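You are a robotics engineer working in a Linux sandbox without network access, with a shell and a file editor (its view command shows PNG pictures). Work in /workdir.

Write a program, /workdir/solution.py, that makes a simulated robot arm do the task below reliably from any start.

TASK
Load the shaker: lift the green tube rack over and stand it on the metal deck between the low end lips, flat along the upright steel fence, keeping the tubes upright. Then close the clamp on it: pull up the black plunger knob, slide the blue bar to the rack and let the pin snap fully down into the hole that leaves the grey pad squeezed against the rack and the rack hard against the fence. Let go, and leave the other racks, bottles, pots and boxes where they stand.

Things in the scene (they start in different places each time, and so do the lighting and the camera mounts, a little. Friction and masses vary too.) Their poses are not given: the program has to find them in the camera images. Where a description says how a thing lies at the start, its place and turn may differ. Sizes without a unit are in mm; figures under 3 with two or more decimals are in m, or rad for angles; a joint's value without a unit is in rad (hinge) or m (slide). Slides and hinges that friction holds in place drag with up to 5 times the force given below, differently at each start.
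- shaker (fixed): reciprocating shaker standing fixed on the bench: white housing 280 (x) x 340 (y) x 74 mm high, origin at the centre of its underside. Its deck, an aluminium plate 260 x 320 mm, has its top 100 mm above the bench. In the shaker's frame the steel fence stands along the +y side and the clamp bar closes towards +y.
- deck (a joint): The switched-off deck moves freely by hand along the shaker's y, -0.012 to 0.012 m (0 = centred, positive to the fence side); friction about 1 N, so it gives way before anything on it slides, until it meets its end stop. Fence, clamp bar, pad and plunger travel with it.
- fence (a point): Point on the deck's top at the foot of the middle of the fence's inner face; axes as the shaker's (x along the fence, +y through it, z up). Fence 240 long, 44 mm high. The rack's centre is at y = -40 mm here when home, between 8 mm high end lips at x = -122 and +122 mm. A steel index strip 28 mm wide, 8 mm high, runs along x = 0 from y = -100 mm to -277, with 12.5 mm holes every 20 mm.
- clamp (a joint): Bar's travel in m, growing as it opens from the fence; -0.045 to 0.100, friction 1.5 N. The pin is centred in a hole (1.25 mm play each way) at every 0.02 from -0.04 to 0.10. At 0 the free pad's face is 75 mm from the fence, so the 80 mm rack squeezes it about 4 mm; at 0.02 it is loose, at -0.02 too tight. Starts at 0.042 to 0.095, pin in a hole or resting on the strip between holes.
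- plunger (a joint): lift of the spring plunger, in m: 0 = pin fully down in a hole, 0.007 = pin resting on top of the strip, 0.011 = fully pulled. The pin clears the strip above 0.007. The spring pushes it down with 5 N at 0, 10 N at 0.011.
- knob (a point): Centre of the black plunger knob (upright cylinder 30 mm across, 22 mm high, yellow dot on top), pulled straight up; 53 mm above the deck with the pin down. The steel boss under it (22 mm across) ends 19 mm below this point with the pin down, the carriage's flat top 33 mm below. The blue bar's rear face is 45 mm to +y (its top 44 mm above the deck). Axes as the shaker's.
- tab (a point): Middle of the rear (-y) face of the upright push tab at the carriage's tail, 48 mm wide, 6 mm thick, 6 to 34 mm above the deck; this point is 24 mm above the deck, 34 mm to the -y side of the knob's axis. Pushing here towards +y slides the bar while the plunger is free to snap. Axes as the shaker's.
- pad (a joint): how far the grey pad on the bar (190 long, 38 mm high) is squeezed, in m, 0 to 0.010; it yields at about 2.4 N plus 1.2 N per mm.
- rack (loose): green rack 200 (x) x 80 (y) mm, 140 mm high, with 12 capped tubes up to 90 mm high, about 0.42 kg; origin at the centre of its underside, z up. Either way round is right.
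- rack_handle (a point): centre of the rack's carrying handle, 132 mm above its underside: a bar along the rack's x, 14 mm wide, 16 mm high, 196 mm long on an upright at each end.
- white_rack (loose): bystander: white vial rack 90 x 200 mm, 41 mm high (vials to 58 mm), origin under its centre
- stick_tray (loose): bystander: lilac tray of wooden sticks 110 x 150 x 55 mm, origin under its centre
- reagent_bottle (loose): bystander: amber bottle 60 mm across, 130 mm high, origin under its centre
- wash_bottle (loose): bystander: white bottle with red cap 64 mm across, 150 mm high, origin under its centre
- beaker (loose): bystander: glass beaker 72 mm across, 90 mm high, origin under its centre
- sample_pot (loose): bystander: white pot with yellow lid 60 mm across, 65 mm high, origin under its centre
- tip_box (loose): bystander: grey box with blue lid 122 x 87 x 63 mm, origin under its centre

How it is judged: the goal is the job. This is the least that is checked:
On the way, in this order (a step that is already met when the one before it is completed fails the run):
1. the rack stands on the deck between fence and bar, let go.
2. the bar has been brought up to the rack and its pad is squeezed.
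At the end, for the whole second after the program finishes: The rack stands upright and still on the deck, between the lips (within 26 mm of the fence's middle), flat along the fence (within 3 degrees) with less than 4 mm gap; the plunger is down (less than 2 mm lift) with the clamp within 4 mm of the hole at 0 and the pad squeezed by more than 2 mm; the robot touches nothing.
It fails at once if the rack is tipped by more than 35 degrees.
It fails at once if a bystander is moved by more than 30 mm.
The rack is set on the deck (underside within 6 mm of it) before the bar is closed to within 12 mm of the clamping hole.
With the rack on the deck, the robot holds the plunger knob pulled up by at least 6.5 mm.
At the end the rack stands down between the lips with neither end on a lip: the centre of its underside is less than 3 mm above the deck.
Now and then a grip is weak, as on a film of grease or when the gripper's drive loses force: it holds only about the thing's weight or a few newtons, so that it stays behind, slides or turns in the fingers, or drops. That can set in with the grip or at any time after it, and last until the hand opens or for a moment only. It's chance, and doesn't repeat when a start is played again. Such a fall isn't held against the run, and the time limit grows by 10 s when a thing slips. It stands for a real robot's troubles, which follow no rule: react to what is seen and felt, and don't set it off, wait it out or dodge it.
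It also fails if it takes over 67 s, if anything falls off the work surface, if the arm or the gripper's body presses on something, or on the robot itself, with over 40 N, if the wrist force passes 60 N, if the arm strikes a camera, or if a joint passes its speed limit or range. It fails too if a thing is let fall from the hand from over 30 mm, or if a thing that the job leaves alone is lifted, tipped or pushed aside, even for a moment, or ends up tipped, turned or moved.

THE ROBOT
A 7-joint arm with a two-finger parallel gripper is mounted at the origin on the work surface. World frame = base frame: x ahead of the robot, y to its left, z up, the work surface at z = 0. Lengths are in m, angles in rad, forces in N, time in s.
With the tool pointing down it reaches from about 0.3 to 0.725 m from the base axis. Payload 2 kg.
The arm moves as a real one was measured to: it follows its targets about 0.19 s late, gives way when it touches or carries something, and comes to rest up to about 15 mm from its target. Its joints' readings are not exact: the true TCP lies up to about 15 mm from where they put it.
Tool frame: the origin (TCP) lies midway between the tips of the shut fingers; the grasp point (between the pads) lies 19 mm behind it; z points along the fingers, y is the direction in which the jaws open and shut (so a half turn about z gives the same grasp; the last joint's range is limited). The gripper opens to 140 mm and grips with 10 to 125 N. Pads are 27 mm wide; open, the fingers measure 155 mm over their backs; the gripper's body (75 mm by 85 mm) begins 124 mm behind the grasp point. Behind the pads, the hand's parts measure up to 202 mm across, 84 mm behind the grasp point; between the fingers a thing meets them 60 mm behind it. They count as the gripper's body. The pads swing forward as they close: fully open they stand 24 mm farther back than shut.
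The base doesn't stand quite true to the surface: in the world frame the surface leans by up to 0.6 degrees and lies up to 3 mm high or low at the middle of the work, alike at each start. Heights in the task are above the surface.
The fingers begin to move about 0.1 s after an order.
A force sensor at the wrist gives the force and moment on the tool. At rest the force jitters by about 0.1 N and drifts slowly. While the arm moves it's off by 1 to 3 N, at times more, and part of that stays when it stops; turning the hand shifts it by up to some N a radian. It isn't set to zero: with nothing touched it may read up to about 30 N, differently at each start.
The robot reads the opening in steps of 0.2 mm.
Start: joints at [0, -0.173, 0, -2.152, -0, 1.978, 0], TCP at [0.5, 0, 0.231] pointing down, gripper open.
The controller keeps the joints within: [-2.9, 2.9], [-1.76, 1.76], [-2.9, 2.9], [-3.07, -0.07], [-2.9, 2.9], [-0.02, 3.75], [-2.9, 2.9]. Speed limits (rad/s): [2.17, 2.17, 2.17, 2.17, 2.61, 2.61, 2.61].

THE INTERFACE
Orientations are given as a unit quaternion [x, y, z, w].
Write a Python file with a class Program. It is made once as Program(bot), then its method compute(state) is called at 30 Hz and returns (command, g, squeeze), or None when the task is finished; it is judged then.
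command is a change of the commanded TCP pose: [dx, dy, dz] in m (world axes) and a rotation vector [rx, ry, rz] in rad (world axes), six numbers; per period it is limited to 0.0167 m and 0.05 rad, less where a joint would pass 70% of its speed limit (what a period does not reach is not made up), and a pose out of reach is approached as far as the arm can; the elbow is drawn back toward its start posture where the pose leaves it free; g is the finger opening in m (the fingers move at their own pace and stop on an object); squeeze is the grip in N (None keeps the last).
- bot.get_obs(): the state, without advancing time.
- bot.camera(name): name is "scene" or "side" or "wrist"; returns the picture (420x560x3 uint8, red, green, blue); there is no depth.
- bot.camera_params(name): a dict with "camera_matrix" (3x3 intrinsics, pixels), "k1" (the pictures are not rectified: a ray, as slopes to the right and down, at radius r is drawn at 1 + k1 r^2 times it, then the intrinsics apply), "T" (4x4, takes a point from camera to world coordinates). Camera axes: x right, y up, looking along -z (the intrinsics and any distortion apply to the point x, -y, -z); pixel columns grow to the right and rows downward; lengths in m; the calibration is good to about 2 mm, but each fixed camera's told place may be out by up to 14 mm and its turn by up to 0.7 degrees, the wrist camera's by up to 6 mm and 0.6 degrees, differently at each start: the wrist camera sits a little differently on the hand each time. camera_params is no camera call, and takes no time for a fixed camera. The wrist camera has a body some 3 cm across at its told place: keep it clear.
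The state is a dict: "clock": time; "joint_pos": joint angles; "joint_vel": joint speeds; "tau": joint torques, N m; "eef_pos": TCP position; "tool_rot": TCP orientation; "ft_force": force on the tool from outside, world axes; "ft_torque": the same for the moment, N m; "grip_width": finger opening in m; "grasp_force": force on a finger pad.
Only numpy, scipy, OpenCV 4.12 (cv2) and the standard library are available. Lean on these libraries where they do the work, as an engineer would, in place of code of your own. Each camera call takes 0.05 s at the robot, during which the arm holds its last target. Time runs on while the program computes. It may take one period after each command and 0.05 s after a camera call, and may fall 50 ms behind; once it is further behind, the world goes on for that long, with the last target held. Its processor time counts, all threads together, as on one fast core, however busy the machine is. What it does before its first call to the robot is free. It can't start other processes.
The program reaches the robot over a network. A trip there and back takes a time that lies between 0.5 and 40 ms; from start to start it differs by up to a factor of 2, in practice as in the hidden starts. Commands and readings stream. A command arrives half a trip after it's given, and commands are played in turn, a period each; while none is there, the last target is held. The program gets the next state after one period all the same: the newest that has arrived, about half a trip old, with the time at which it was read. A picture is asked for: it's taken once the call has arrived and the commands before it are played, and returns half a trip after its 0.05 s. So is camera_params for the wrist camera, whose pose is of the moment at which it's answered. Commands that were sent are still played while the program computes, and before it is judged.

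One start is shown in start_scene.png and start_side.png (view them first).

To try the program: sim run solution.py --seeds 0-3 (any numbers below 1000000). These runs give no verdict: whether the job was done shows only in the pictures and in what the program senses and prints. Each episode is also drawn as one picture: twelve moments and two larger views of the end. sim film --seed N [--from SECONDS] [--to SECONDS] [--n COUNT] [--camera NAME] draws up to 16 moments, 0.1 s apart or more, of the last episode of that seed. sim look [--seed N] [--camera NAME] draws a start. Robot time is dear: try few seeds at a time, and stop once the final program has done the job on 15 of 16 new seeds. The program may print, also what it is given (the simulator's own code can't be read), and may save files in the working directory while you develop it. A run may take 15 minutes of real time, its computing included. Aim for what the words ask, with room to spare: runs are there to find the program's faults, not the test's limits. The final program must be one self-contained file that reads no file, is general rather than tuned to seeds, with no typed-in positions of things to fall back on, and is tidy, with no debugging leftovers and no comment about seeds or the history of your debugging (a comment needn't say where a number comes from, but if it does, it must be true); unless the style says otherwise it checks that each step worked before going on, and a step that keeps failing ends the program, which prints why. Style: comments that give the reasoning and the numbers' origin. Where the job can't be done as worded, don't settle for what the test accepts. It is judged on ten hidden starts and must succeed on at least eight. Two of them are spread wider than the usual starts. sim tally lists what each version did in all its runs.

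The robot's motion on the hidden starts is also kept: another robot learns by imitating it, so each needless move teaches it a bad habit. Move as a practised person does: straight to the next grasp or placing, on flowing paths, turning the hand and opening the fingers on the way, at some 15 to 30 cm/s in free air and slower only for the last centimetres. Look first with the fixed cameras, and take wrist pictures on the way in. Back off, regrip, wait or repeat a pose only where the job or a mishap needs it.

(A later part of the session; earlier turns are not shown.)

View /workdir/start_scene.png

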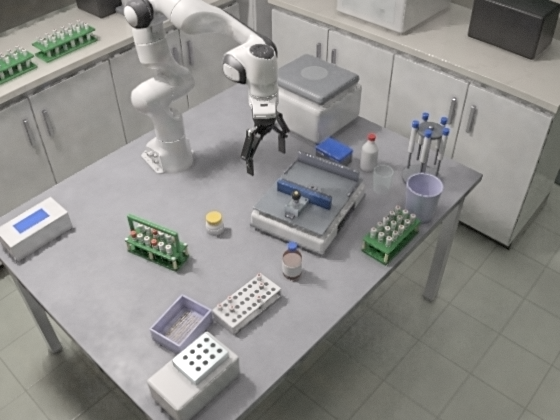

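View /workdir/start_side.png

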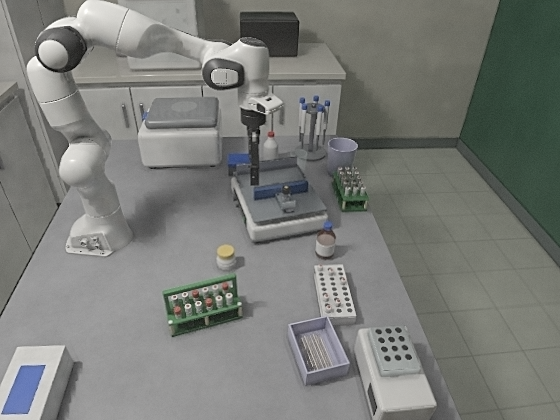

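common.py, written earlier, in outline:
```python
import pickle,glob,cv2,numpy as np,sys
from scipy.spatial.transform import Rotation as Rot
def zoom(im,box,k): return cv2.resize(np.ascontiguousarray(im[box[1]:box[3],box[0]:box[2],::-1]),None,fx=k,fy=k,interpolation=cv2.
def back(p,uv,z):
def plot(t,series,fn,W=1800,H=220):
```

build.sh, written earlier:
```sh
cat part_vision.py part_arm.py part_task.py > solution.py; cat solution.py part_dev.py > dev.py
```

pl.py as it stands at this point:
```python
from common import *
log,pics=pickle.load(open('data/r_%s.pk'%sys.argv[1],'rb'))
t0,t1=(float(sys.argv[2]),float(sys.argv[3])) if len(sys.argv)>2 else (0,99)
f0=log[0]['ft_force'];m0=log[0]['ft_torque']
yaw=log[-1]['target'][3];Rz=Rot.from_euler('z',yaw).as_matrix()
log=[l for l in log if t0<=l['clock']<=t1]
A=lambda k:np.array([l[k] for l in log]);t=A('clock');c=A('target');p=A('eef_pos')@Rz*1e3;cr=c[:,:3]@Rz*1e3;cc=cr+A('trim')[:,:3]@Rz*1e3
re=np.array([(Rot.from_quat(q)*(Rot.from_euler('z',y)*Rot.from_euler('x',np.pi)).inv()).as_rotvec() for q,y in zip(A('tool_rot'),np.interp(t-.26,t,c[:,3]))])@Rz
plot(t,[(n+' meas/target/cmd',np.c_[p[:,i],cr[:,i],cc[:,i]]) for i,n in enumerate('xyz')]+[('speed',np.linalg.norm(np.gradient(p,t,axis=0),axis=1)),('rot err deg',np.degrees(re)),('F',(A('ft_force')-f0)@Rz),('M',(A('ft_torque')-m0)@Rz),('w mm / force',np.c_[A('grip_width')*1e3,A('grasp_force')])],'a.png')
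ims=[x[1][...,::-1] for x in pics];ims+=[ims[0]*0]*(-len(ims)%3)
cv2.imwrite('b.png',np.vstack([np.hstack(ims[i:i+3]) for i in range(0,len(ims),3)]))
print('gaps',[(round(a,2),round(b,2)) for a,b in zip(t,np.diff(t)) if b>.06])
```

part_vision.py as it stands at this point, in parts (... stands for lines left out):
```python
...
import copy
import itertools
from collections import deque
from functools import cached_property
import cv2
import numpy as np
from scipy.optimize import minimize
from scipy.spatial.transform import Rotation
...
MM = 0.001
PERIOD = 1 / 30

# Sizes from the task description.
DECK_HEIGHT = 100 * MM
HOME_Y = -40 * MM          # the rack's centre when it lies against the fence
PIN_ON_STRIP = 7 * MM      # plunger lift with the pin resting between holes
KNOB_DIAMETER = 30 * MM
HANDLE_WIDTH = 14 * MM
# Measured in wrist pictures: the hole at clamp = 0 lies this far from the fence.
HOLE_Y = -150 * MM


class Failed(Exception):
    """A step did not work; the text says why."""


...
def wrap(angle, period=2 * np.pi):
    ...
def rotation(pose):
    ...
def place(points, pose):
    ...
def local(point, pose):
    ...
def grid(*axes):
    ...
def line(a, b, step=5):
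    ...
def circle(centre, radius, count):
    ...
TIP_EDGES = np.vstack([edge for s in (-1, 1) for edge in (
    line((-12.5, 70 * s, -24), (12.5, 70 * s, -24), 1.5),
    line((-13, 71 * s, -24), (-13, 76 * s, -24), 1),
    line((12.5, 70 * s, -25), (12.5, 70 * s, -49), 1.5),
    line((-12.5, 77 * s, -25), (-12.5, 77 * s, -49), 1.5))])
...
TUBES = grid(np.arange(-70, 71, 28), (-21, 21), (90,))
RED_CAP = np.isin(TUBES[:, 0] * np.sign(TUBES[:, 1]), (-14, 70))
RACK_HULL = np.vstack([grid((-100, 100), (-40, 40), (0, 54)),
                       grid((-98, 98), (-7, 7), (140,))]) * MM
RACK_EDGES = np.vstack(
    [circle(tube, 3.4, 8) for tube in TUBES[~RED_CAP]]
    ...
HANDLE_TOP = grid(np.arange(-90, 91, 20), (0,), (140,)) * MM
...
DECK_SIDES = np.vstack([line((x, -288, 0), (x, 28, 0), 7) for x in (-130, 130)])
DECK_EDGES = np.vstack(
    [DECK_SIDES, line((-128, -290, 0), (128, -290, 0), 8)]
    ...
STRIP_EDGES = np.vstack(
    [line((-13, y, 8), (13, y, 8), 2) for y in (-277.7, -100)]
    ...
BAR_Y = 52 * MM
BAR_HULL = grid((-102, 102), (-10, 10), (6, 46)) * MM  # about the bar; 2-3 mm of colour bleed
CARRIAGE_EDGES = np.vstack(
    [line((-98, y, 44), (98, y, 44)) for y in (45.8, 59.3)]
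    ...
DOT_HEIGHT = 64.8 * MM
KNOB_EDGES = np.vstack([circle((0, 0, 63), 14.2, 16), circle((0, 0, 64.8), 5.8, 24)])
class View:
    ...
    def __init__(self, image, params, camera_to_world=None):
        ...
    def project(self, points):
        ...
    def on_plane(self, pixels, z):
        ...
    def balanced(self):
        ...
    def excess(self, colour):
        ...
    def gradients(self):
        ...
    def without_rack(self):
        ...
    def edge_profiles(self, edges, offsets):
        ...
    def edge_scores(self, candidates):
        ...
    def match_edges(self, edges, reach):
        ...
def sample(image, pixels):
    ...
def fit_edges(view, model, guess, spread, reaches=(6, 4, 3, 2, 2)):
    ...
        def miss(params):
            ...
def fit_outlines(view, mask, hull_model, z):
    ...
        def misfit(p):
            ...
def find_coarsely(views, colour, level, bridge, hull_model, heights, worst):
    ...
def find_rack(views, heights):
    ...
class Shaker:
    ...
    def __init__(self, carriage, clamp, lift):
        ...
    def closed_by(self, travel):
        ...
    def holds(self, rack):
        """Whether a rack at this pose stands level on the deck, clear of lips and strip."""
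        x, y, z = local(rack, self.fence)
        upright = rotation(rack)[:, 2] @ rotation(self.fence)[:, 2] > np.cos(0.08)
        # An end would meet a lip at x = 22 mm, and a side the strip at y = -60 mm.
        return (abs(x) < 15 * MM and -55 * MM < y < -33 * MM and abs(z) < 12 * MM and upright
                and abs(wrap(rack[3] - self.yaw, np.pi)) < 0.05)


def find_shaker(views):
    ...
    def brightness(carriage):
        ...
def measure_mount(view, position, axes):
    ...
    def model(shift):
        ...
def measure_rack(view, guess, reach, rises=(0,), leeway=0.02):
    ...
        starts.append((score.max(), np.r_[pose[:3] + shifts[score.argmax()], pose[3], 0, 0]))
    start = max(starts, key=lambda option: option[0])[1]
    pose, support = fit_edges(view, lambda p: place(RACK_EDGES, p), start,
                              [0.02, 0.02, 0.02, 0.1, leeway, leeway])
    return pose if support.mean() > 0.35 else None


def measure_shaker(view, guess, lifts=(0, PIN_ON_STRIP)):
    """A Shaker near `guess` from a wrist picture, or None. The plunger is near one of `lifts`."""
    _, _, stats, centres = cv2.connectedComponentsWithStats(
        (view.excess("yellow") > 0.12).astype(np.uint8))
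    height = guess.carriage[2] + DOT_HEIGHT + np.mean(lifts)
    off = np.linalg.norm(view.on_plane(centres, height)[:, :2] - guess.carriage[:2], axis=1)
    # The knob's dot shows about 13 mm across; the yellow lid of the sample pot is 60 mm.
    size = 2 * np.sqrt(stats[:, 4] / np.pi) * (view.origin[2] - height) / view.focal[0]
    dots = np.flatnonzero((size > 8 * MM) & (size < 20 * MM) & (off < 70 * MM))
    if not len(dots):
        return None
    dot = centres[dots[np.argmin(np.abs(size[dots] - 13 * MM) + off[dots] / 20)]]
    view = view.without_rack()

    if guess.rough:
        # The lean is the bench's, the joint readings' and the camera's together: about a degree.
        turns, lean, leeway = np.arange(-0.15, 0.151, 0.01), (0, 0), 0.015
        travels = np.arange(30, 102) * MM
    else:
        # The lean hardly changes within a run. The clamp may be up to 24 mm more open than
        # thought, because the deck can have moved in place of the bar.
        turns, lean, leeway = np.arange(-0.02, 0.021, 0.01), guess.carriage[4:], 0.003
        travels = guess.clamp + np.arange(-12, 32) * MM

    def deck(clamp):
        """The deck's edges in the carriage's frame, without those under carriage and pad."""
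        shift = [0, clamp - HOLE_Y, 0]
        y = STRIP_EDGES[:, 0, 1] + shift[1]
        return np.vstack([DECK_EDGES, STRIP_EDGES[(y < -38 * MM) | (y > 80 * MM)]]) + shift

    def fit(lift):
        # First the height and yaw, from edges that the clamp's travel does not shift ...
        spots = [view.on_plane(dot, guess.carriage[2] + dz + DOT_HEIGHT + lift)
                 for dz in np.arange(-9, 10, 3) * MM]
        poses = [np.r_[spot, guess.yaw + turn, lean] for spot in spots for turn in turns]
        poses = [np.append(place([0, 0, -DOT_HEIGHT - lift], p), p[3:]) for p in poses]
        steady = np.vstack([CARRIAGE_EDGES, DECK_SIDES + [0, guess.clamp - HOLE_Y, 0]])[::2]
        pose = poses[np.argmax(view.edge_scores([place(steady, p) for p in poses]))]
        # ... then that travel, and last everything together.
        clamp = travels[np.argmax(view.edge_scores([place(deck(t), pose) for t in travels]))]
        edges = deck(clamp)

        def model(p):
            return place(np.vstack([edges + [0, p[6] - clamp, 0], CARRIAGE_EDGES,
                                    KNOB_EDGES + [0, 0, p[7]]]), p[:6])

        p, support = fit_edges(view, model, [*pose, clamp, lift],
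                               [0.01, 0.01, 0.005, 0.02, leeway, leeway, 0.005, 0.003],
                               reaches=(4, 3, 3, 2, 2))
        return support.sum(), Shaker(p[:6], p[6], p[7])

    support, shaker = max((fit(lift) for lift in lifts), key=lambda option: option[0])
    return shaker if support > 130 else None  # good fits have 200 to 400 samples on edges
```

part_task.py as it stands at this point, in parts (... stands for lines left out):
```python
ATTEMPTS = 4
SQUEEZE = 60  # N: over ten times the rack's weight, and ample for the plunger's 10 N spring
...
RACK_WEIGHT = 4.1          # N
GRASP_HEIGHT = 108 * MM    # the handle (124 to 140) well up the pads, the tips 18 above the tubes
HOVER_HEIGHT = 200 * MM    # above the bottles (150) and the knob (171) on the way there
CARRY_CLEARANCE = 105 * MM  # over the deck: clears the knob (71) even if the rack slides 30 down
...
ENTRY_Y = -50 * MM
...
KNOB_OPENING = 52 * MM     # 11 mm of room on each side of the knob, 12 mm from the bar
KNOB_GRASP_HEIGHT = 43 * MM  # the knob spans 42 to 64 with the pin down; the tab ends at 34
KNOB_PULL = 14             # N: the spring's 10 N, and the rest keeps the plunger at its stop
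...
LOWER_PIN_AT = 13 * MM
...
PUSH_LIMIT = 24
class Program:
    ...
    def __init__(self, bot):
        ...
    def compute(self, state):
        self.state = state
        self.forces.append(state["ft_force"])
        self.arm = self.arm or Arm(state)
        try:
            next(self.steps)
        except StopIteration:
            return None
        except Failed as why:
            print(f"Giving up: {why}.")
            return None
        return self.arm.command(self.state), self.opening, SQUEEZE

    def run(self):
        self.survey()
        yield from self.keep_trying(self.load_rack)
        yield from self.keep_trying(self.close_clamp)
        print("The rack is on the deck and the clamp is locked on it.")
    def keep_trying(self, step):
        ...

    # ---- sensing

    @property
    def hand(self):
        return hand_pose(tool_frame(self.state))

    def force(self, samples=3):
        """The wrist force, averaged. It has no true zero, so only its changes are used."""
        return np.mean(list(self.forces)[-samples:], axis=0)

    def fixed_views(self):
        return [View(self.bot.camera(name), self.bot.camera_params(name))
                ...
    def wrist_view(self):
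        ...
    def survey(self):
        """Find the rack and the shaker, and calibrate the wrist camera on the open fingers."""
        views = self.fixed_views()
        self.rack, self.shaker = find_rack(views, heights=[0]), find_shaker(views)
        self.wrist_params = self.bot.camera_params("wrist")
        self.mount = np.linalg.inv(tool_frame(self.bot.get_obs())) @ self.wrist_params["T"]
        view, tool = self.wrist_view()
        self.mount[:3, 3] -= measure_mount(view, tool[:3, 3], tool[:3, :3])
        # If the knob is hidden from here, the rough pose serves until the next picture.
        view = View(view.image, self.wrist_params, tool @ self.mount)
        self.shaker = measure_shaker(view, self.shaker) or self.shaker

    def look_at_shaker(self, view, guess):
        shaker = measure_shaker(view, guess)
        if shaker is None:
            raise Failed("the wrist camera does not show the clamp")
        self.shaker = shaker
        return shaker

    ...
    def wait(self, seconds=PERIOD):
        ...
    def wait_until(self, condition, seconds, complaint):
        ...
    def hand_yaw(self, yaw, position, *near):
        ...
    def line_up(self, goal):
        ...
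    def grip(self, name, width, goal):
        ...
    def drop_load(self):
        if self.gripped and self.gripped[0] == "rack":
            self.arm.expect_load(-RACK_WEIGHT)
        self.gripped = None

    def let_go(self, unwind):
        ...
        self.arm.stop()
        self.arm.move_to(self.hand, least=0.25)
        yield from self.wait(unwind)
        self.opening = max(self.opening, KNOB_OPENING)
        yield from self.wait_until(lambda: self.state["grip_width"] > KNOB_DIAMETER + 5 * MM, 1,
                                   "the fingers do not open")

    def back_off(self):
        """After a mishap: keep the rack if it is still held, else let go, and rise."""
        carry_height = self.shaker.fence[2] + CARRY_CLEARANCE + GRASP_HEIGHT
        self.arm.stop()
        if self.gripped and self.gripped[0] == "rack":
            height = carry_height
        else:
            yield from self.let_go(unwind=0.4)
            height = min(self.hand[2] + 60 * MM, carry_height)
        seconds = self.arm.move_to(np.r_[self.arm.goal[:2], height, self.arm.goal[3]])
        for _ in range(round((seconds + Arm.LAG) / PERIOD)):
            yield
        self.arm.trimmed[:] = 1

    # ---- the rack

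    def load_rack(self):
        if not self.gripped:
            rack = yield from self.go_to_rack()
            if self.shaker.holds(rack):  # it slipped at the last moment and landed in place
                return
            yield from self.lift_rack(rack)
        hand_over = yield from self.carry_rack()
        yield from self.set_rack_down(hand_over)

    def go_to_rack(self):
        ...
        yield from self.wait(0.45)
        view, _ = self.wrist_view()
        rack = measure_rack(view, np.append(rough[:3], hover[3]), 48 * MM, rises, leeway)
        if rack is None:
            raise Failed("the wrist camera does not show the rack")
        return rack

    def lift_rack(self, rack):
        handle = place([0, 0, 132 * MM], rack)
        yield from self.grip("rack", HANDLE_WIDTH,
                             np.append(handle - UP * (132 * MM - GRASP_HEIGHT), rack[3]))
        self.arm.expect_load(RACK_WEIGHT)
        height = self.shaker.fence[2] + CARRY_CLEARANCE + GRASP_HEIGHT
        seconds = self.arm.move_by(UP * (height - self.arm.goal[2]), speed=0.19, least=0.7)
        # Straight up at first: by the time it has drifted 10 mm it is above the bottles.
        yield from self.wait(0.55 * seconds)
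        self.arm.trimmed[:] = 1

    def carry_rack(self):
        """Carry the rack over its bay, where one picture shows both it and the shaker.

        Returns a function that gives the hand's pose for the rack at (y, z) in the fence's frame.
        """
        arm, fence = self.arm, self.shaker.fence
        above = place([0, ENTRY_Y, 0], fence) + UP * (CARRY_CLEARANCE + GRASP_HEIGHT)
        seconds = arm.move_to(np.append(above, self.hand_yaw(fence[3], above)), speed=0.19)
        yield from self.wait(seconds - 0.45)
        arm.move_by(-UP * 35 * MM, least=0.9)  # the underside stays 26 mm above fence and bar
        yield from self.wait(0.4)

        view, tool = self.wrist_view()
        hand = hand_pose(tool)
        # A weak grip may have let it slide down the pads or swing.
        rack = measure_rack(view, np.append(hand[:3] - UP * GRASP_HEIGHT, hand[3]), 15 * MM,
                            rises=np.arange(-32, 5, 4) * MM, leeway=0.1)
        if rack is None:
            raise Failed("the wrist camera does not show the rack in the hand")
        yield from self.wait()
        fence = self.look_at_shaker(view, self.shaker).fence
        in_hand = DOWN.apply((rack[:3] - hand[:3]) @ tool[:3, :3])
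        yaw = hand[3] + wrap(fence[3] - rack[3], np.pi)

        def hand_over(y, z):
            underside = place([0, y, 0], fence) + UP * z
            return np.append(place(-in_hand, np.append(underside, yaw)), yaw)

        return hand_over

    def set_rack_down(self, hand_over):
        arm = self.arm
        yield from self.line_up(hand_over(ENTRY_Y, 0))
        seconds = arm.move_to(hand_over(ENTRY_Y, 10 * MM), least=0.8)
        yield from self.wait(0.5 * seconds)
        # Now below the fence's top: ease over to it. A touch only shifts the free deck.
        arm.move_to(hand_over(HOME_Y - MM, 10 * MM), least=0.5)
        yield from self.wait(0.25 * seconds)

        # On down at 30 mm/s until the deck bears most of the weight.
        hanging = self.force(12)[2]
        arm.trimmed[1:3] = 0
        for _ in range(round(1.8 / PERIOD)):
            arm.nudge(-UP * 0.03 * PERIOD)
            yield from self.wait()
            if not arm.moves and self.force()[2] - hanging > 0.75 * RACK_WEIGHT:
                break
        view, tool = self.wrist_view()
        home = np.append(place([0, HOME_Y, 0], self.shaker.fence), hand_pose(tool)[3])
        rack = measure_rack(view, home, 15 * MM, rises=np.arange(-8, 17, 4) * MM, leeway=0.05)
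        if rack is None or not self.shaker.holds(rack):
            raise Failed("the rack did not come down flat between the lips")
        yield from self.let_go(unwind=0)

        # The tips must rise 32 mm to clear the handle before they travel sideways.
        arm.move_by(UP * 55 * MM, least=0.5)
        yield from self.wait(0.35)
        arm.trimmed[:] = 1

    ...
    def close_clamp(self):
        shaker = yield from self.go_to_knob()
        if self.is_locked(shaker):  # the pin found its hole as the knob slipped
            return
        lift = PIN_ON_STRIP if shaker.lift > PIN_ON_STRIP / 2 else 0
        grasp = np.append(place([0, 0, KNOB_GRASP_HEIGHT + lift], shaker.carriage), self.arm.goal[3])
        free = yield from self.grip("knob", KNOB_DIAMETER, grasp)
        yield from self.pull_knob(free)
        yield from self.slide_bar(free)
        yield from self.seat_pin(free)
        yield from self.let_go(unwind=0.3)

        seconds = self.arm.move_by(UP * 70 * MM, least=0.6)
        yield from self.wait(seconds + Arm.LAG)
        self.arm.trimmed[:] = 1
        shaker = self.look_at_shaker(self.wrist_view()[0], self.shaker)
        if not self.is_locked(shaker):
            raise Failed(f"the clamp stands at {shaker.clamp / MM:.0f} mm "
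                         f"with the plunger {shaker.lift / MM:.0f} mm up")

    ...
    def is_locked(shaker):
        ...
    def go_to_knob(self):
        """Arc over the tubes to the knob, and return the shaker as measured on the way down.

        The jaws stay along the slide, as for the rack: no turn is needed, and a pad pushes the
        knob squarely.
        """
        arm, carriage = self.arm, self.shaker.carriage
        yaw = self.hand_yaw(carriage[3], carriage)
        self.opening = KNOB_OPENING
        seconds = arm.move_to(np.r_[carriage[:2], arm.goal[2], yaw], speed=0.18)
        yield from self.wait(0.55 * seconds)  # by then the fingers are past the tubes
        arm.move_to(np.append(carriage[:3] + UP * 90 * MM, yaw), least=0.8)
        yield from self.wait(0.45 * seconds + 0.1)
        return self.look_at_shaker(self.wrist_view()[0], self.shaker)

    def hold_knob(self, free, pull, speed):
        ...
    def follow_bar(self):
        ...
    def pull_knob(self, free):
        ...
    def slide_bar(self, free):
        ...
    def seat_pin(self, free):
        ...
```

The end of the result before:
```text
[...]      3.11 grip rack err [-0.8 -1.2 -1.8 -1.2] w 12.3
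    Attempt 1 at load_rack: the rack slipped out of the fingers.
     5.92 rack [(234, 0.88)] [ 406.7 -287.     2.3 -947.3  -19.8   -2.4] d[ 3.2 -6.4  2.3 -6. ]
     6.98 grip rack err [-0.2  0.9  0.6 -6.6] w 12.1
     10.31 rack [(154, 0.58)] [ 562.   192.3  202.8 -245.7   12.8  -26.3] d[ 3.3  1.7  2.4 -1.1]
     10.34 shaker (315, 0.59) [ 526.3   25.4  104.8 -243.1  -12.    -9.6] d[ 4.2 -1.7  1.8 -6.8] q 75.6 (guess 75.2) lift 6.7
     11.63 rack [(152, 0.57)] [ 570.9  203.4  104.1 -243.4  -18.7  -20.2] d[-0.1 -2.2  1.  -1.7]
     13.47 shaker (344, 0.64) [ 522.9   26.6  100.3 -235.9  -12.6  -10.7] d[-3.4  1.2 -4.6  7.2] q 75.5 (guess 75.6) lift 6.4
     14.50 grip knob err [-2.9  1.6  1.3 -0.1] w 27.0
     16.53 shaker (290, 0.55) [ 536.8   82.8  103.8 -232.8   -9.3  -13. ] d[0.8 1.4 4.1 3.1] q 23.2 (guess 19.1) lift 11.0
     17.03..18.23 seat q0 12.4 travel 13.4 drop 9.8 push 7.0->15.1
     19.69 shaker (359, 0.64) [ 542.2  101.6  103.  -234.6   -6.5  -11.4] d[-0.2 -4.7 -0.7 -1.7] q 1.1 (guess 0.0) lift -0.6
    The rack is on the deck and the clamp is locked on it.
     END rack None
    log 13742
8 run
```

```bash
cd /workdir; python3 pl.py 13742 2 9; sim film --seed 11 --from 3 --to 7.5 --n 12 --camera side
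```

View /workdir/a.png

```text
gaps [(np.float64(5.11), np.float64(0.28)), (np.float64(5.82), np.float64(0.12))]
picture: /workdir/pics/part_0_11.png
```

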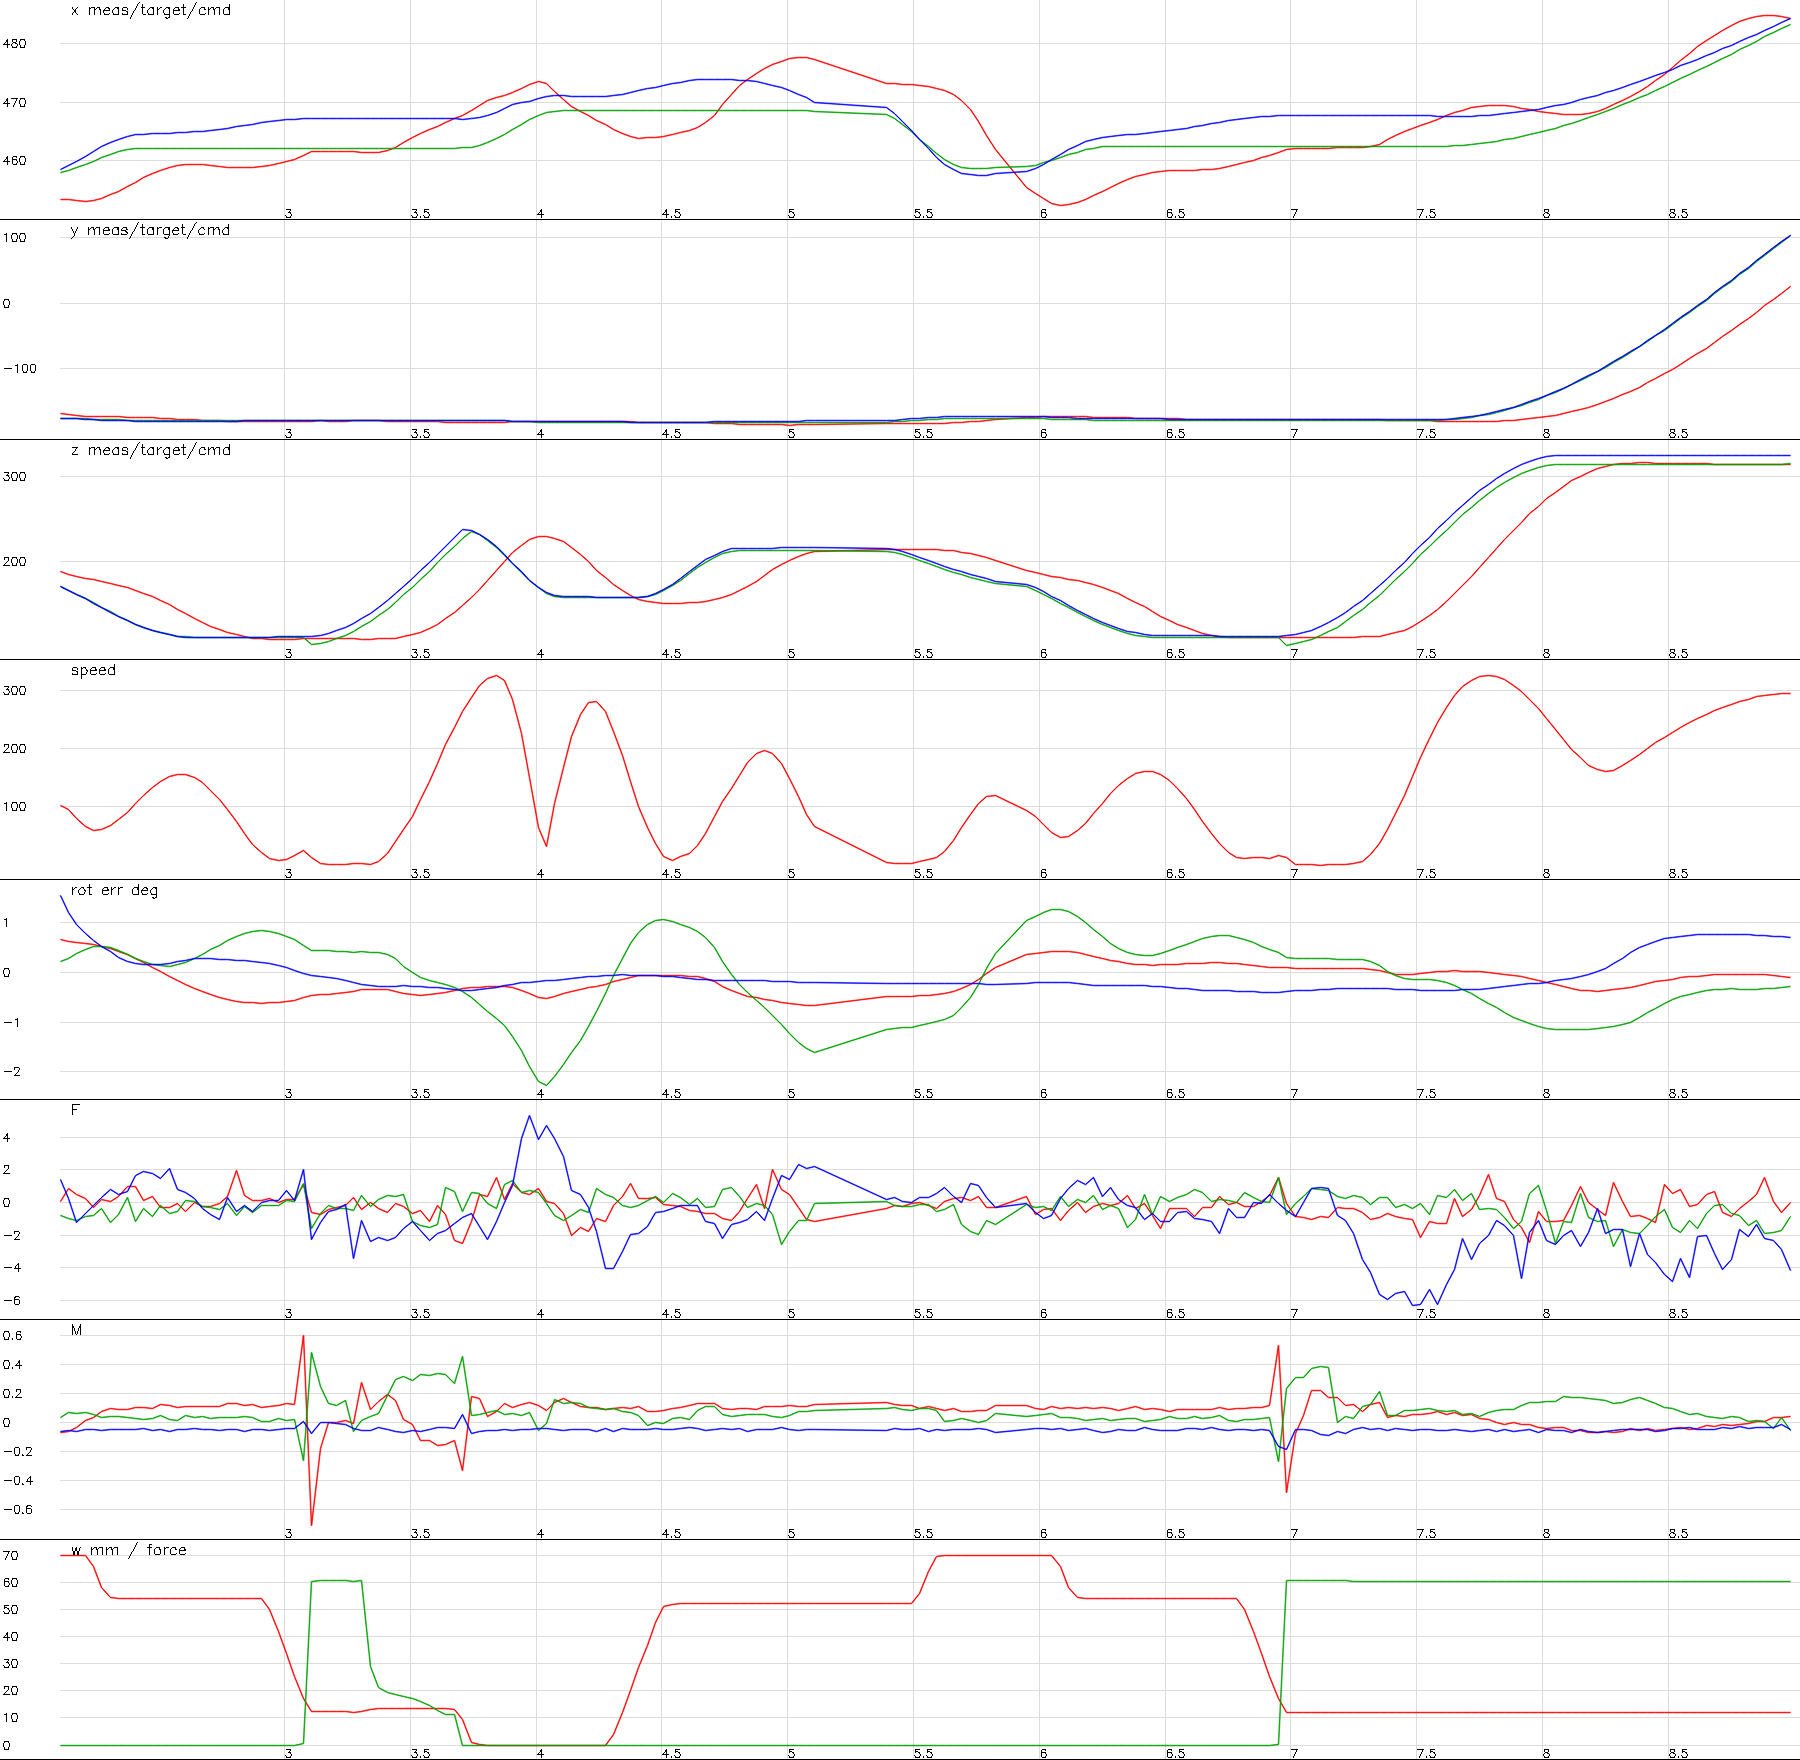

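```bash
cd /workdir; cat > t8.py <<'E'
from common import *
import part_vision as pv,time
from part_vision import *
np.set_printoptions(precision=1,linewidth=220)
rec=[];_f=pv.fit_edges
def spy(view,model,*a,**k):
    p,s=_f(view,model,*a,**k);rec.append((s.sum(),model(p),s,p));return p,s
pv.fit_edges=spy
def M(v,g,*a):
    rec.clear();s=measure_shaker(v,g,*a);r=sorted(rec,key=lambda r:-r[0])
    alt=[x[0] for x in r if abs(x[3][7]-r[0][3][7])>.004]
    print('| %d/%d z%.0f q%.1f l%.1f'%(r[0][0],alt[0] if alt else 0,s.carriage[2]*1e3,s.clamp*1e3,s.lift*1e3),end=' ');return s
t=time.time()
for f in '8584 8586 8588 8594 12464 12465 12470 12468 13600 13603 13695 13742'.split():
    log,pics=pickle.load(open('data/r_%s.pk'%f,'rb'));V=[View(*p[1:4]) for p in pics];print(f,end=' ')
    d=min(D,key=lambda d:np.abs(d['wrist'][0].astype(int)-pics[0][1]).mean())
    g=find_shaker([View(*d[c]) for c in ('scene','side')])
    M(V[-5],g);g=M(V[0],g);g=M(V[-5],g);g=M(V[-3],g)
    h=g.closed_by((pics[-2][4][:3,3]-g.carriage[:3])@g.ahead);g=M(V[-2],h,(.01,))
    h=g.closed_by((pics[-1][4][:3,3]-g.carriage[:3])@g.ahead);M(V[-1],Shaker(h.carriage,0,0));print()
print(time.time()-t)
E
python3 t8.py; python3 - <<'E'
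s=open('part_vision.py').read()
a=s.index('    def fit(lift):');b=s.index('        clamp = travels[np.argmax')
s=s[:a]+'''    steady = np.vstack([CARRIAGE_EDGES, DECK_SIDES + [0, guess.clamp - HOLE_Y, 0]])[::2]

    def fit(lift, rises):
        # First the height and yaw, from edges that the clamp's travel does not shift ...
        spots = [view.on_plane(dot, guess.carriage[2] + rise + DOT_HEIGHT + lift) for rise in rises]
        poses = [np.r_[spot, guess.yaw + turn, lean] for spot in spots for turn in turns]
        poses = [np.append(place([0, 0, -DOT_HEIGHT - lift], p), p[3:]) for p in poses]
        pose = poses[np.argmax(view.edge_scores([place(steady, p) for p in poses]))]
        # ... then that travel, and last everything together.
'''+s[b:]
s=s.replace('''    support, shaker = max((fit(lift) for lift in lifts), key=lambda option: option[0])
''','''    # The housing's rim runs close beside the deck's and can trap a fit some 5 mm too high,
    # so it is started from a low and from a high band.
    bands = np.array([(-9, -6, -3), (0, 3, 6)]) * MM
    support, shaker = max((fit(lift, rises) for lift in lifts for rises in bands),
                          key=lambda option: option[0])
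''').replace('0.005, 0.003],','0.005, 0.0003],')
open('part_vision.py','w').write(s)
E
python3 t8.py
```

```text
8584 | 315/0 z107 q54.1 l6.1 | 314/0 z105 q55.3 l7.1 | 312/0 z106 q55.2 l6.6 | 325/0 z102 q54.2 l4.7 | 235/0 z106 q22.8 l8.6 | 331/0 z102 q1.4 l-1.2 
8586 | 312/0 z104 q43.4 l6.6 | 331/0 z104 q43.9 l7.0 | 313/0 z104 q44.1 l6.5 | 347/0 z101 q43.6 l5.2 | 248/0 z103 q32.7 l9.9 | 349/0 z102 q1.0 l-1.6 
8588 | 263/0 z104 q77.0 l7.1 | 370/0 z103 q76.9 l6.3 | 268/0 z104 q77.6 l7.1 | 337/0 z102 q76.9 l6.6 | 249/0 z105 q20.6 l9.3 | 327/0 z103 q0.8 l-1.3 
8594 | 281/0 z107 q47.6 l5.8 | 411/0 z104 q47.4 l7.2 | 281/0 z106 q47.5 l6.1 | 326/0 z100 q47.5 l6.9 | 280/0 z102 q30.0 l10.6 | 335/0 z102 q0.3 l-1.2 
12464 | 295/0 z105 q71.7 l6.9 | 319/212 z99 q70.5 l7.4 | 295/0 z105 q71.6 l6.1 | 309/0 z102 q71.0 l5.4 | 221/0 z104 q27.1 l9.6 | 347/0 z101 q1.1 l-1.2 
12465 | 284/128 z106 q95.0 l7.4 | 345/0 z102 q95.7 l6.1 | 291/0 z105 q95.6 l7.3 | 324/0 z101 q95.2 l6.5 | 250/0 z105 q22.5 l8.6 | 317/0 z102 q1.0 l-0.6 
12470 | 334/0 z107 q49.1 l6.4 | 368/0 z107 q48.3 l7.1 | 334/269 z107 q48.9 l6.1 | 326/0 z103 q48.4 l6.5 | 239/0 z105 q19.9 l11.0 | 353/0 z103 q0.7 l-0.7 
12468 | 244/0 z109 q64.2 l5.2 | 312/0 z103 q66.7 l6.3 | 234/0 z106 q66.5 l6.8 | 327/0 z102 q66.6 l5.6 | 273/0 z103 q20.3 l10.0 | 356/0 z102 q1.0 l-1.9 
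13600 | 262/0 z106 q67.5 l6.2 | 360/0 z104 q68.0 l7.4 | 260/0 z105 q68.3 l7.2 | 337/0 z102 q67.9 l6.3 | 278/0 z104 q19.4 l10.4 | 379/0 z103 q1.3 l-1.0 
13603 | 279/0 z106 q65.4 l6.3 | 367/0 z105 q65.6 l6.9 | 280/0 z106 q65.8 l6.8 | 341/0 z102 q65.2 l5.5 | 257/0 z103 q44.1 l10.5 | 334/0 z103 q0.9 l-1.0 
13695 | 310/0 z106 q93.0 l7.2 | 362/0 z103 q91.4 l5.5 | 306/0 z107 q92.9 l6.5 | 331/0 z107 q91.8 l2.6 | 239/0 z106 q23.4 l8.6 | 344/0 z102 q1.2 l-1.5 
13742 | 320/0 z105 q75.5 l6.9 | 402/0 z100 q75.2 l7.1 | 316/0 z105 q75.6 l6.3 | 345/0 z100 q75.5 l5.2 | 292/0 z104 q23.1 l10.9 | 361/0 z103 q1.1 l-0.8 
17.960515022277832
8584 | 311/209 z106 q54.3 l6.9 | 315/291 z104 q55.4 l7.0 | 311/281 z106 q55.2 l7.0 | 309/294 z102 q54.4 l7.0 | 248/0 z102 q23.5 l10.0 | 329/302 z103 q1.2 l-0.1 
8586 | 309/282 z104 q43.5 l7.0 | 335/299 z103 q44.1 l7.1 | 311/281 z104 q44.0 l6.9 | 347/329 z101 q43.6 l6.9 | 254/0 z101 q32.6 l10.0 | 345/313 z101 q1.0 l-0.1 
8588 | 269/183 z104 q77.3 l7.1 | 372/351 z103 q76.9 l6.9 | 267/244 z104 q77.5 l7.1 | 337/317 z102 q76.8 l7.0 | 254/0 z103 q19.4 l10.0 | 327/304 z103 q0.8 l-0.1 
8594 | 272/258 z105 q48.2 l7.0 | 411/386 z104 q47.4 l7.0 | 276/259 z106 q47.6 l6.8 | 325/312 z100 q47.5 l7.0 | 280/0 z102 q30.1 l10.1 | 328/303 z102 q0.3 l-0.1 
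12464 | 296/198 z105 q71.8 l7.0 | 320/237 z99 q70.5 l7.1 | 303/275 z105 q71.7 l6.9 | 304/292 z102 q71.1 l7.0 | 226/0 z105 q27.3 l10.0 | 345/315 z101 q1.0 l-0.1 
12465 | 289/128 z106 q95.0 l7.1 | 345/330 z102 q95.6 l6.9 | 294/258 z105 q95.6 l7.1 | 338/311 z101 q95.2 l7.0 | 251/0 z105 q22.3 l9.9 | 318/287 z102 q1.1 l-0.1 
12470 | 334/308 z106 q49.2 l6.9 | 368/338 z107 q48.3 l7.0 | 333/307 z106 q48.9 l6.9 | 327/308 z103 q48.4 l7.0 | 241/0 z106 q19.9 l10.2 | 353/322 z103 q0.7 l-0.1 
12468 | 263/212 z99 q57.7 l7.2 | 311/291 z103 q66.7 l7.0 | 291/207 z104 q66.8 l7.0 | 330/315 z102 q66.8 l6.9 | 270/0 z103 q20.5 l10.0 | 349/329 z102 q1.0 l-0.2 
13600 | 261/223 z105 q68.1 l7.0 | 360/333 z104 q67.9 l7.1 | 262/235 z105 q68.3 l7.0 | 338/322 z102 q67.8 l6.9 | 277/0 z104 q19.4 l10.1 | 378/345 z103 q1.3 l-0.1 
13603 | 275/178 z106 q65.5 l6.9 | 365/218 z105 q65.6 l7.0 | 280/252 z106 q65.8 l7.0 | 342/320 z102 q65.2 l7.0 | 254/0 z103 q44.5 l10.0 | 332/306 z103 q1.0 l-0.1 
13695 | 316/147 z106 q93.1 l7.0 | 366/340 z103 q91.6 l6.8 | 311/281 z106 q92.9 l7.0 | 326/317 z107 q91.7 l6.9 | 275/0 z103 q22.1 l10.1 | 349/316 z102 q1.0 l-0.1 
13742 | 324/263 z105 q75.6 l7.0 | 401/384 z100 q75.3 l7.0 | 323/293 z105 q75.6 l7.0 | 344/326 z100 q75.5 l7.0 | 295/0 z104 q23.3 l10.2 | 359/334 z103 q1.1 l-0.1 
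25.57092571258545
```

```bash
cd /workdir; python3 - <<'E'
def rep(a,b):
    global s
    assert a in s,a
    s=s.replace(a,b)
s=open('part_vision.py').read()
rep('''def measure_shaker(view, guess, lifts=(0, PIN_ON_STRIP)):
    """A Shaker near `guess` from a wrist picture, or None. The plunger is near one of `lifts`."""''',
'''def measure_shaker(view, guess, lifts=(0, PIN_ON_STRIP), least=170):
    """A Shaker near `guess` from a wrist picture, with the plunger at one of `lifts`.

    None if fewer than `least` of the model's 500 or so samples lie on edges: a clear view gives
    over 300, one partly blocked by the rack and the fingers over 220.
    """''')
rep('''    return shaker if support > 130 else None  # good fits have 200 to 400 samples on edges''','''    return shaker if support >= least else None''')
rep('abs(x) < 15 * MM','abs(x) < 17 * MM')
open('part_vision.py','w').write(s)
s=open('part_task.py').read()
rep('''        # If the knob is hidden from here, the rough pose serves until the next picture.
        view = View(view.image, self.wrist_params, tool @ self.mount)
        self.shaker = measure_shaker(view, self.shaker) or self.shaker
''','''        self.refine_shaker(View(view.image, self.wrist_params, tool @ self.mount))

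    def refine_shaker(self, view):
        """Replace the rough pose if this picture shows the shaker clearly."""
        self.shaker = measure_shaker(view, self.shaker, least=280) or self.shaker
''')
rep('''    def look_at_shaker(self, view, guess):
        shaker = measure_shaker(view, guess)''','''    def look_at_shaker(self, view):
        shaker = measure_shaker(view, self.shaker)''')
s=s.replace('self.look_at_shaker(view, self.shaker)','self.look_at_shaker(view)').replace('self.look_at_shaker(self.wrist_view()[0], self.shaker)','self.look_at_shaker(self.wrist_view()[0])')
rep('''    def force(self, samples=3):''','''    @property
    def has_rack(self):
        return self.gripped is not None and self.gripped[0] == "rack"

    @property
    def carry_height(self):
        return self.shaker.fence[2] + CARRY_CLEARANCE + GRASP_HEIGHT

    def force(self, samples=3):''')
rep('''        if self.gripped and self.gripped[0] == "rack":
            self.arm.expect_load''','''        if self.has_rack:
            self.arm.expect_load''')
a=s.index('    def back_off');b=s.index('    # ---- the rack')
s=s[:a]+'''    def back_off(self):
        """After a mishap: keep the rack if it is still held, else let go, and rise clear."""
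        arm = self.arm
        arm.stop()
        if self.has_rack:
            goal = np.r_[arm.goal[:2], self.carry_height, arm.goal[3]]
        else:
            if self.gripped:
                yield from self.let_go(unwind=0.3)
            self.opening = max(self.opening, KNOB_OPENING)
            # Out of a contact the target lies beyond the hand and must come back to it.
            goal = (arm.goal if arm.trimmed.all() else self.hand).copy()
            goal[2] = max(arm.goal[2], min(self.hand[2] + 60 * MM, self.carry_height))
        for _ in range(round((arm.move_to(goal) + Arm.LAG) / PERIOD)):
            yield
        arm.trimmed[:] = 1

'''+s[b:]
rep('''        if not self.gripped:
            rack =''','''        if not self.has_rack:
            rack =''')
a=s.index('    def lift_rack');b=s.index('    def carry_rack')
s=s[:a]+'''    def lift_rack(self, rack):
        arm = self.arm
        handle = place([0, 0, HANDLE_HEIGHT], rack)
        grasp = np.append(handle - UP * (HANDLE_HEIGHT - GRASP_HEIGHT), rack[3])
        yield from self.grip("rack", HANDLE_WIDTH, grasp)
        arm.expect_load(RACK_WEIGHT)
        seconds = arm.move_by(UP * (self.carry_height - arm.goal[2]), speed=0.19, least=0.7)
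        # Straight up at first: by the time it has drifted 10 mm it is above the bottles.
        for _ in range(round(0.55 * seconds / PERIOD)):
            yield from self.wait()
            if self.state["grasp_force"] < SQUEEZE / 2:
                # Better to put it back now than to lose it over the other things.
                arm.stop()
                yield from self.wait(arm.move_to(grasp, speed=0.12) + Arm.LAG)
                yield from self.let_go(unwind=0)
                raise Failed("the grip on the rack went weak")
        arm.trimmed[:] = 1

'''+s[b:]
rep('''        arm, fence = self.arm, self.shaker.fence
        above = place([0, ENTRY_Y, 0], fence) + UP * (CARRY_CLEARANCE + GRASP_HEIGHT)
        seconds = arm.move_to(np.append(above, self.hand_yaw(fence[3], above)), speed=0.19)
        yield from self.wait(seconds - 0.45)
''','''        arm = self.arm

        def head_for_bay():
            x, y, _ = bay = place([0, ENTRY_Y, 0], self.shaker.fence)
            yaw = self.hand_yaw(self.shaker.yaw, bay)
            return arm.move_to([x, y, self.carry_height, yaw], speed=0.19)

        seconds = head_for_bay()
        if self.shaker.rough and seconds > 1.5:
            # The fingers hid the knob at the start: look while still short of the deck.
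            yield from self.wait(0.6 * seconds)
            self.refine_shaker(self.wrist_view()[0])
            seconds = max(0.4 * seconds, head_for_bay())
        yield from self.wait(seconds - 0.45)
''')
rep('hand_over(ENTRY_Y, 10 * MM)','hand_over(ENTRY_Y, 16 * MM)')
rep('hand_over(HOME_Y - MM, 10 * MM)','hand_over(HOME_Y - MM, 16 * MM)')
rep('''        lift = PIN_ON_STRIP if shaker.lift > PIN_ON_STRIP / 2 else 0
        grasp = np.append(place([0, 0, KNOB_GRASP_HEIGHT + lift], shaker.carriage), self.arm.goal[3])
        free = yield from self.grip("knob", KNOB_DIAMETER, grasp)
''','''        tips = place([0, 0, KNOB_GRASP_HEIGHT + shaker.lift], shaker.carriage)
        free = yield from self.grip("knob", KNOB_DIAMETER, np.append(tips, self.arm.goal[3]))
''')
rep('''range(round(1.8 / PERIOD))''','range(round(2 / PERIOD))')
open('part_task.py','w').write(s)
s=open('part_vision.py').read()
rep('HANDLE_WIDTH = 14 * MM\n','HANDLE_WIDTH = 14 * MM\nHANDLE_HEIGHT = 132 * MM   # of its centre above the rack\'s underside\n')
open('part_vision.py','w').write(s)
E
sh build.sh
cat > inj.py <<'E'

# dev only: fault injection.  MODE is prepended by the build command
_Q=Program
class Program(_Q):
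    t0=None;n=0
    def refine_shaker(s,v):
        s.n+=1
        if s.n>1 or 'blind' not in MODE: super().refine_shaker(v)
    def inject(s,r):
        if r is None: return r
        t=s.state['clock']
        if s.t0 is None and s.gripped:
            y=local(s.hand,s.shaker.fence)
            if 'knob' in MODE and s.gripped[0]=='knob' and s.shaker.clamp<MODE['knob']: s.t0=t
            if 'carry' in MODE and s.has_rack and s.hand[2]>.3 and y[1]>MODE['carry']: s.t0=t
            if 'low' in MODE and s.has_rack and y[1]>-.07 and y[2]<.108+MODE['low']: s.t0=t
            if s.t0: print(' INJECT',t)
        if s.t0 and t<s.t0+MODE.get('dur',.3): return r[0],.02 if s.state['grip_width']<.023 else .036,r[2]
        return r
E
mk(){ (cat dev.py; echo "MODE=$2"; cat inj.py) > $1; }
mk i1.py "{'blind':1,'knob':.041}"; mk i2.py "{'carry':-.45}"; mk i3.py "{'low':.025,'knob':9}"; sed -i "s/'knob':9/'x':9/" i3.py
sim run i1.py --seeds 7,12 | grep -v peaks; sim run i2.py --seeds 4 ; sim run i3.py --seeds 13
```

```text
seed 7: ran (21.63 s, 0.33 s of it while the program computed)
  printed:
     2.07 rack [(225, 0.84)] [ 463.4 -199.9    2.4 1286.5  -14.2    1.2] d[ 12.2 -24.1   2.4  -8.4]
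     3.23 grip rack err [-0.8 -1.6 -0.7  4.5] w 12.1
     5.37 shaker 0 None
     6.37 rack [(171, 0.64)] [571.7 236.2 199.8 -94.4   4.1 -18. ] d[ 5.  -0.1  1.4  8.4]
     6.40 shaker (265, 0.49) [ 568.2   49.1  102.4 -141.3  -25.   -15.8] d[ 22.9 -31.6   2.4  18. ] q 67.4 (guess 68.0) lift 7.2
     8.09 rack [(158, 0.59)] [ 597.   223.6  104.7 -146.9  -12.1  -12.2] d[ 3.8 -1.1  6.3  6.7]
     9.85 shaker (325, 0.61) [ 562.6   52.7  102.6 -134.3  -23.5  -12.9] d[-5.5  3.6  0.2  7. ] q 67.1 (guess 67.4) lift 7.0
     10.95 grip knob err [-3.9  1.8  2.6  7.7] w 26.6
     INJECT 12.35
     12.74 shaker (252, 0.47) [ 570.3   99.    99.8 -134.4  -25.3  -16.7] d[ 1.1 -1.9 -1.7 -0. ] q 20.8 (guess 18.5) lift 9.9
    Attempt 1 at close_clamp: the knob slipped out of the fingers.
     14.24 shaker (329, 0.61) [ 570.2   97.4  101.9 -134.2  -22.7  -13.7] d[ -2.2 -17.5   2.4   0.1] q 20.4 (guess 4.8) lift 0.0
     15.31 grip knob err [-2.8  3.1 -2.  -9.7] w 27.0
     16.11 shaker (245, 0.46) [ 569.2   99.8  103.3 -130.4  -17.8  -11.6] d[-1.3  0.1  1.4  3.9] q 21.2 (guess 18.0) lift 10.2
     17.38..18.77 seat q0 12.1 travel 20.0 drop 8.7 push 2.4->10.1
     20.23 shaker (345, 0.62) [ 574.1  123.7  100.3 -129.3  -13.5  -11.9] d[ 1.1 -4.9 -2.5  1.1] q 0.3 (guess 0.0) lift 0.0
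    The rack is on the deck and the clamp is locked on it.
     END rack None
    log 21632
seed 12: ran (23.53 s, 0.42 s of it while the program computed)
  printed:
     2.73 rack [(228, 0.85)] [ 505.7 -472.8    3.4  257.1  -24.7    5.4] d[-10.1 -12.    3.4   3.2]
     3.77 grip rack err [ 4.3 -0.1 -1.6  2.4] w 12.3
     6.58 shaker (402, 0.73) [ 532.1   31.7   99.2 -169.8  -33.7   -0.3] d[  0.4 -11.1  -0.8  -9.5] q 88.4 (guess 68.0) lift 7.0
     8.13 rack [(157, 0.59)] [ 557.4  204.5  192.8 -165.2  -25.6    5.7] d[-2.5 -2.7  3.  -1.9]
     8.17 shaker (265, 0.49) [ 537.4   32.6  104.3 -170.4  -32.1   -3.8] d[ 5.3  0.9  5.1 -0.6] q 89.4 (guess 88.4) lift 7.1
     9.58 rack [(129, 0.48)] [ 575.5  234.2  106.6 -166.    37.8    9.2] d[4.2 5.1 8.5 3.5]
     11.50 shaker (309, 0.56) [ 534.    36.9  103.  -164.6  -31.9   -3. ] d[-3.3  4.2 -1.3  5.8] q 88.4 (guess 89.4) lift 7.0
     12.60 grip knob err [-2.9  1.7  2.3  0.3] w 26.6
     INJECT 14.2667
     14.65 shaker (256, 0.49) [ 545.4  102.7  102.2 -159.7  -31.    -6.7] d[ 0.  -2.3  1.4  4.9] q 27.3 (guess 19.3) lift 9.7
    Attempt 1 at close_clamp: the knob slipped out of the fingers.
     16.13 shaker (294, 0.56) [ 546.5  103.1  103.5 -165.   -29.5   -8.2] d[ -1.1 -13.9   1.7  -5.2] q 24.8 (guess 12.8) lift 7.0
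     17.29 grip knob err [-2.6  2.1  1.4  1. ] w 26.6
     19.04 shaker (264, 0.5) [ 546.6  108.4  103.3 -159.5  -27.    -5.7] d[-0.8  0.3 -0.1  5.5] q 22.2 (guess 19.7) lift 10.1
     19.44..20.64 seat q0 12.8 travel 13.8 drop 9.0 push 2.7->10.1
     22.09 shaker (317, 0.57) [ 550.4  125.9  101.9 -162.   -25.4   -7. ] d[ 0.2 -5.3 -0.7 -2.5] q 1.5 (guess 0.0) lift -0.0
    The rack is on the deck and the clamp is locked on it.
     END rack None
    log 21633
seed 7 drawn, picture: /workdir/pics/film_34_7.png
seed 12 drawn, picture: /workdir/pics/film_34_12.png
2 run
seed 4: ran (13.31 s, 0.38 s of it while the program computed)
  peaks (forces smoothed over 0.04 s; joint_speed as a share of its limit): {'wrist_N': 7.22, 'joint_speed': 0.52}
  printed:
     0.29 shaker (320, 0.6) [ 573.3   28.5  102.  -204.6  -18.6   -6.6] d[ 20.5 -14.5   2.    8.4] q 70.5 (guess 68.0) lift 7.1
     2.50 rack [(218, 0.82)] [ 551.8 -409.8    3.9 -542.8  -28.1   -4. ] d[ 11.4 -13.6   3.9  13.5]
     3.57 grip rack err [ 1.2  0.8 -1.6 -2.4] w 12.1
     INJECT 5.6667
    Attempt 1 at load_rack: the rack slipped out of the fingers.
     8.22 rack [(83, 0.31)] None
    Attempt 2 at load_rack: the wrist camera does not show the rack.
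     9.73 rack [(91, 0.34)] None
    Attempt 3 at load_rack: the wrist camera does not show the rack.
     11.25 rack [(89, 0.33)] None
    Attempt 4 at load_rack: the wrist camera does not show the rack.
    Giving up: load_rack failed 4 times.
     END rack None
    log 23671
seed 4 drawn, picture: /workdir/pics/film_35_4.png
1 run
seed 13: ran (21.16 s, 0.28 s of it while the program computed)
  peaks (forces smoothed over 0.04 s; joint_speed as a share of its limit): {'wrist_N': 18.76, 'joint_speed': 0.3}
  printed:
     0.28 shaker (314, 0.58) [ 571.9   26.   104.9 -121.   -24.6    6.5] d[  2.6 -11.2   4.9  24.9] q 95.5 (guess 68.0) lift 7.0
     1.61 rack [(242, 0.9)] [ 425.8 -220.9    3.4 -447.9  -22.     7.7] d[ -1.  -12.2   3.4  26.5]
     2.64 grip rack err [-0.7  0.3 -1.6 -9.4] w 12.1
    Attempt 1 at load_rack: the grip on the rack went weak.
     5.50 rack [(245, 0.92)] [ 424.9 -222.3    3.7 -454.7  -22.1    9. ] d[ -1.3 -13.1   3.7  16.7]
     6.67 grip rack err [-1.4  1.3  2.7 -5.9] w 11.8
     9.80 rack [(168, 0.63)] [ 594.9  215.   195.6 -121.8   10.   -15.9] d[ 4.3  1.1 -1.8  0.1]
     9.83 shaker (291, 0.53) [ 576.2   24.5  106.7 -128.9  -22.3    0.2] d[ 4.3 -1.5  1.9 -7.9] q 94.8 (guess 95.5) lift 7.1
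     INJECT 10.7
     11.26 rack [(170, 0.64)] [ 599.8  226.3  105.6 -130.6  -12.1  -18.4] d[-2.8 -1.2  3.4 -0.6]
     13.18 shaker (335, 0.62) [ 573.5   26.6  104.  -122.7  -21.5   -1.8] d[-2.7  2.2 -2.7  6.2] q 94.8 (guess 94.8) lift 7.0
     14.28 grip knob err [-3.5  1.3  1.5  0.8] w 26.6
     16.60 shaker (254, 0.48) [ 585.1  103.3  103.5 -125.2  -17.9   -3.2] d[ 2.3  1.6  1.1 -2.5] q 21.9 (guess 19.2) lift 10.1
     17.07..18.30 seat q0 12.5 travel 14.3 drop 10.1 push 6.6->14.9
     19.76 shaker (348, 0.62) [ 586.7  122.4  104.7 -120.8  -12.8   -3.8] d[-1.4 -4.4  1.6  4.4] q 1.1 (guess 0.0) lift -0.1
    The rack is on the deck and the clamp is locked on it.
     END rack (array([ -2.2, -35.3,   0.6]), np.float64(-0.1))
    log 24671
seed 13 drawn, picture: /workdir/pics/film_36_13.png
1 run
```

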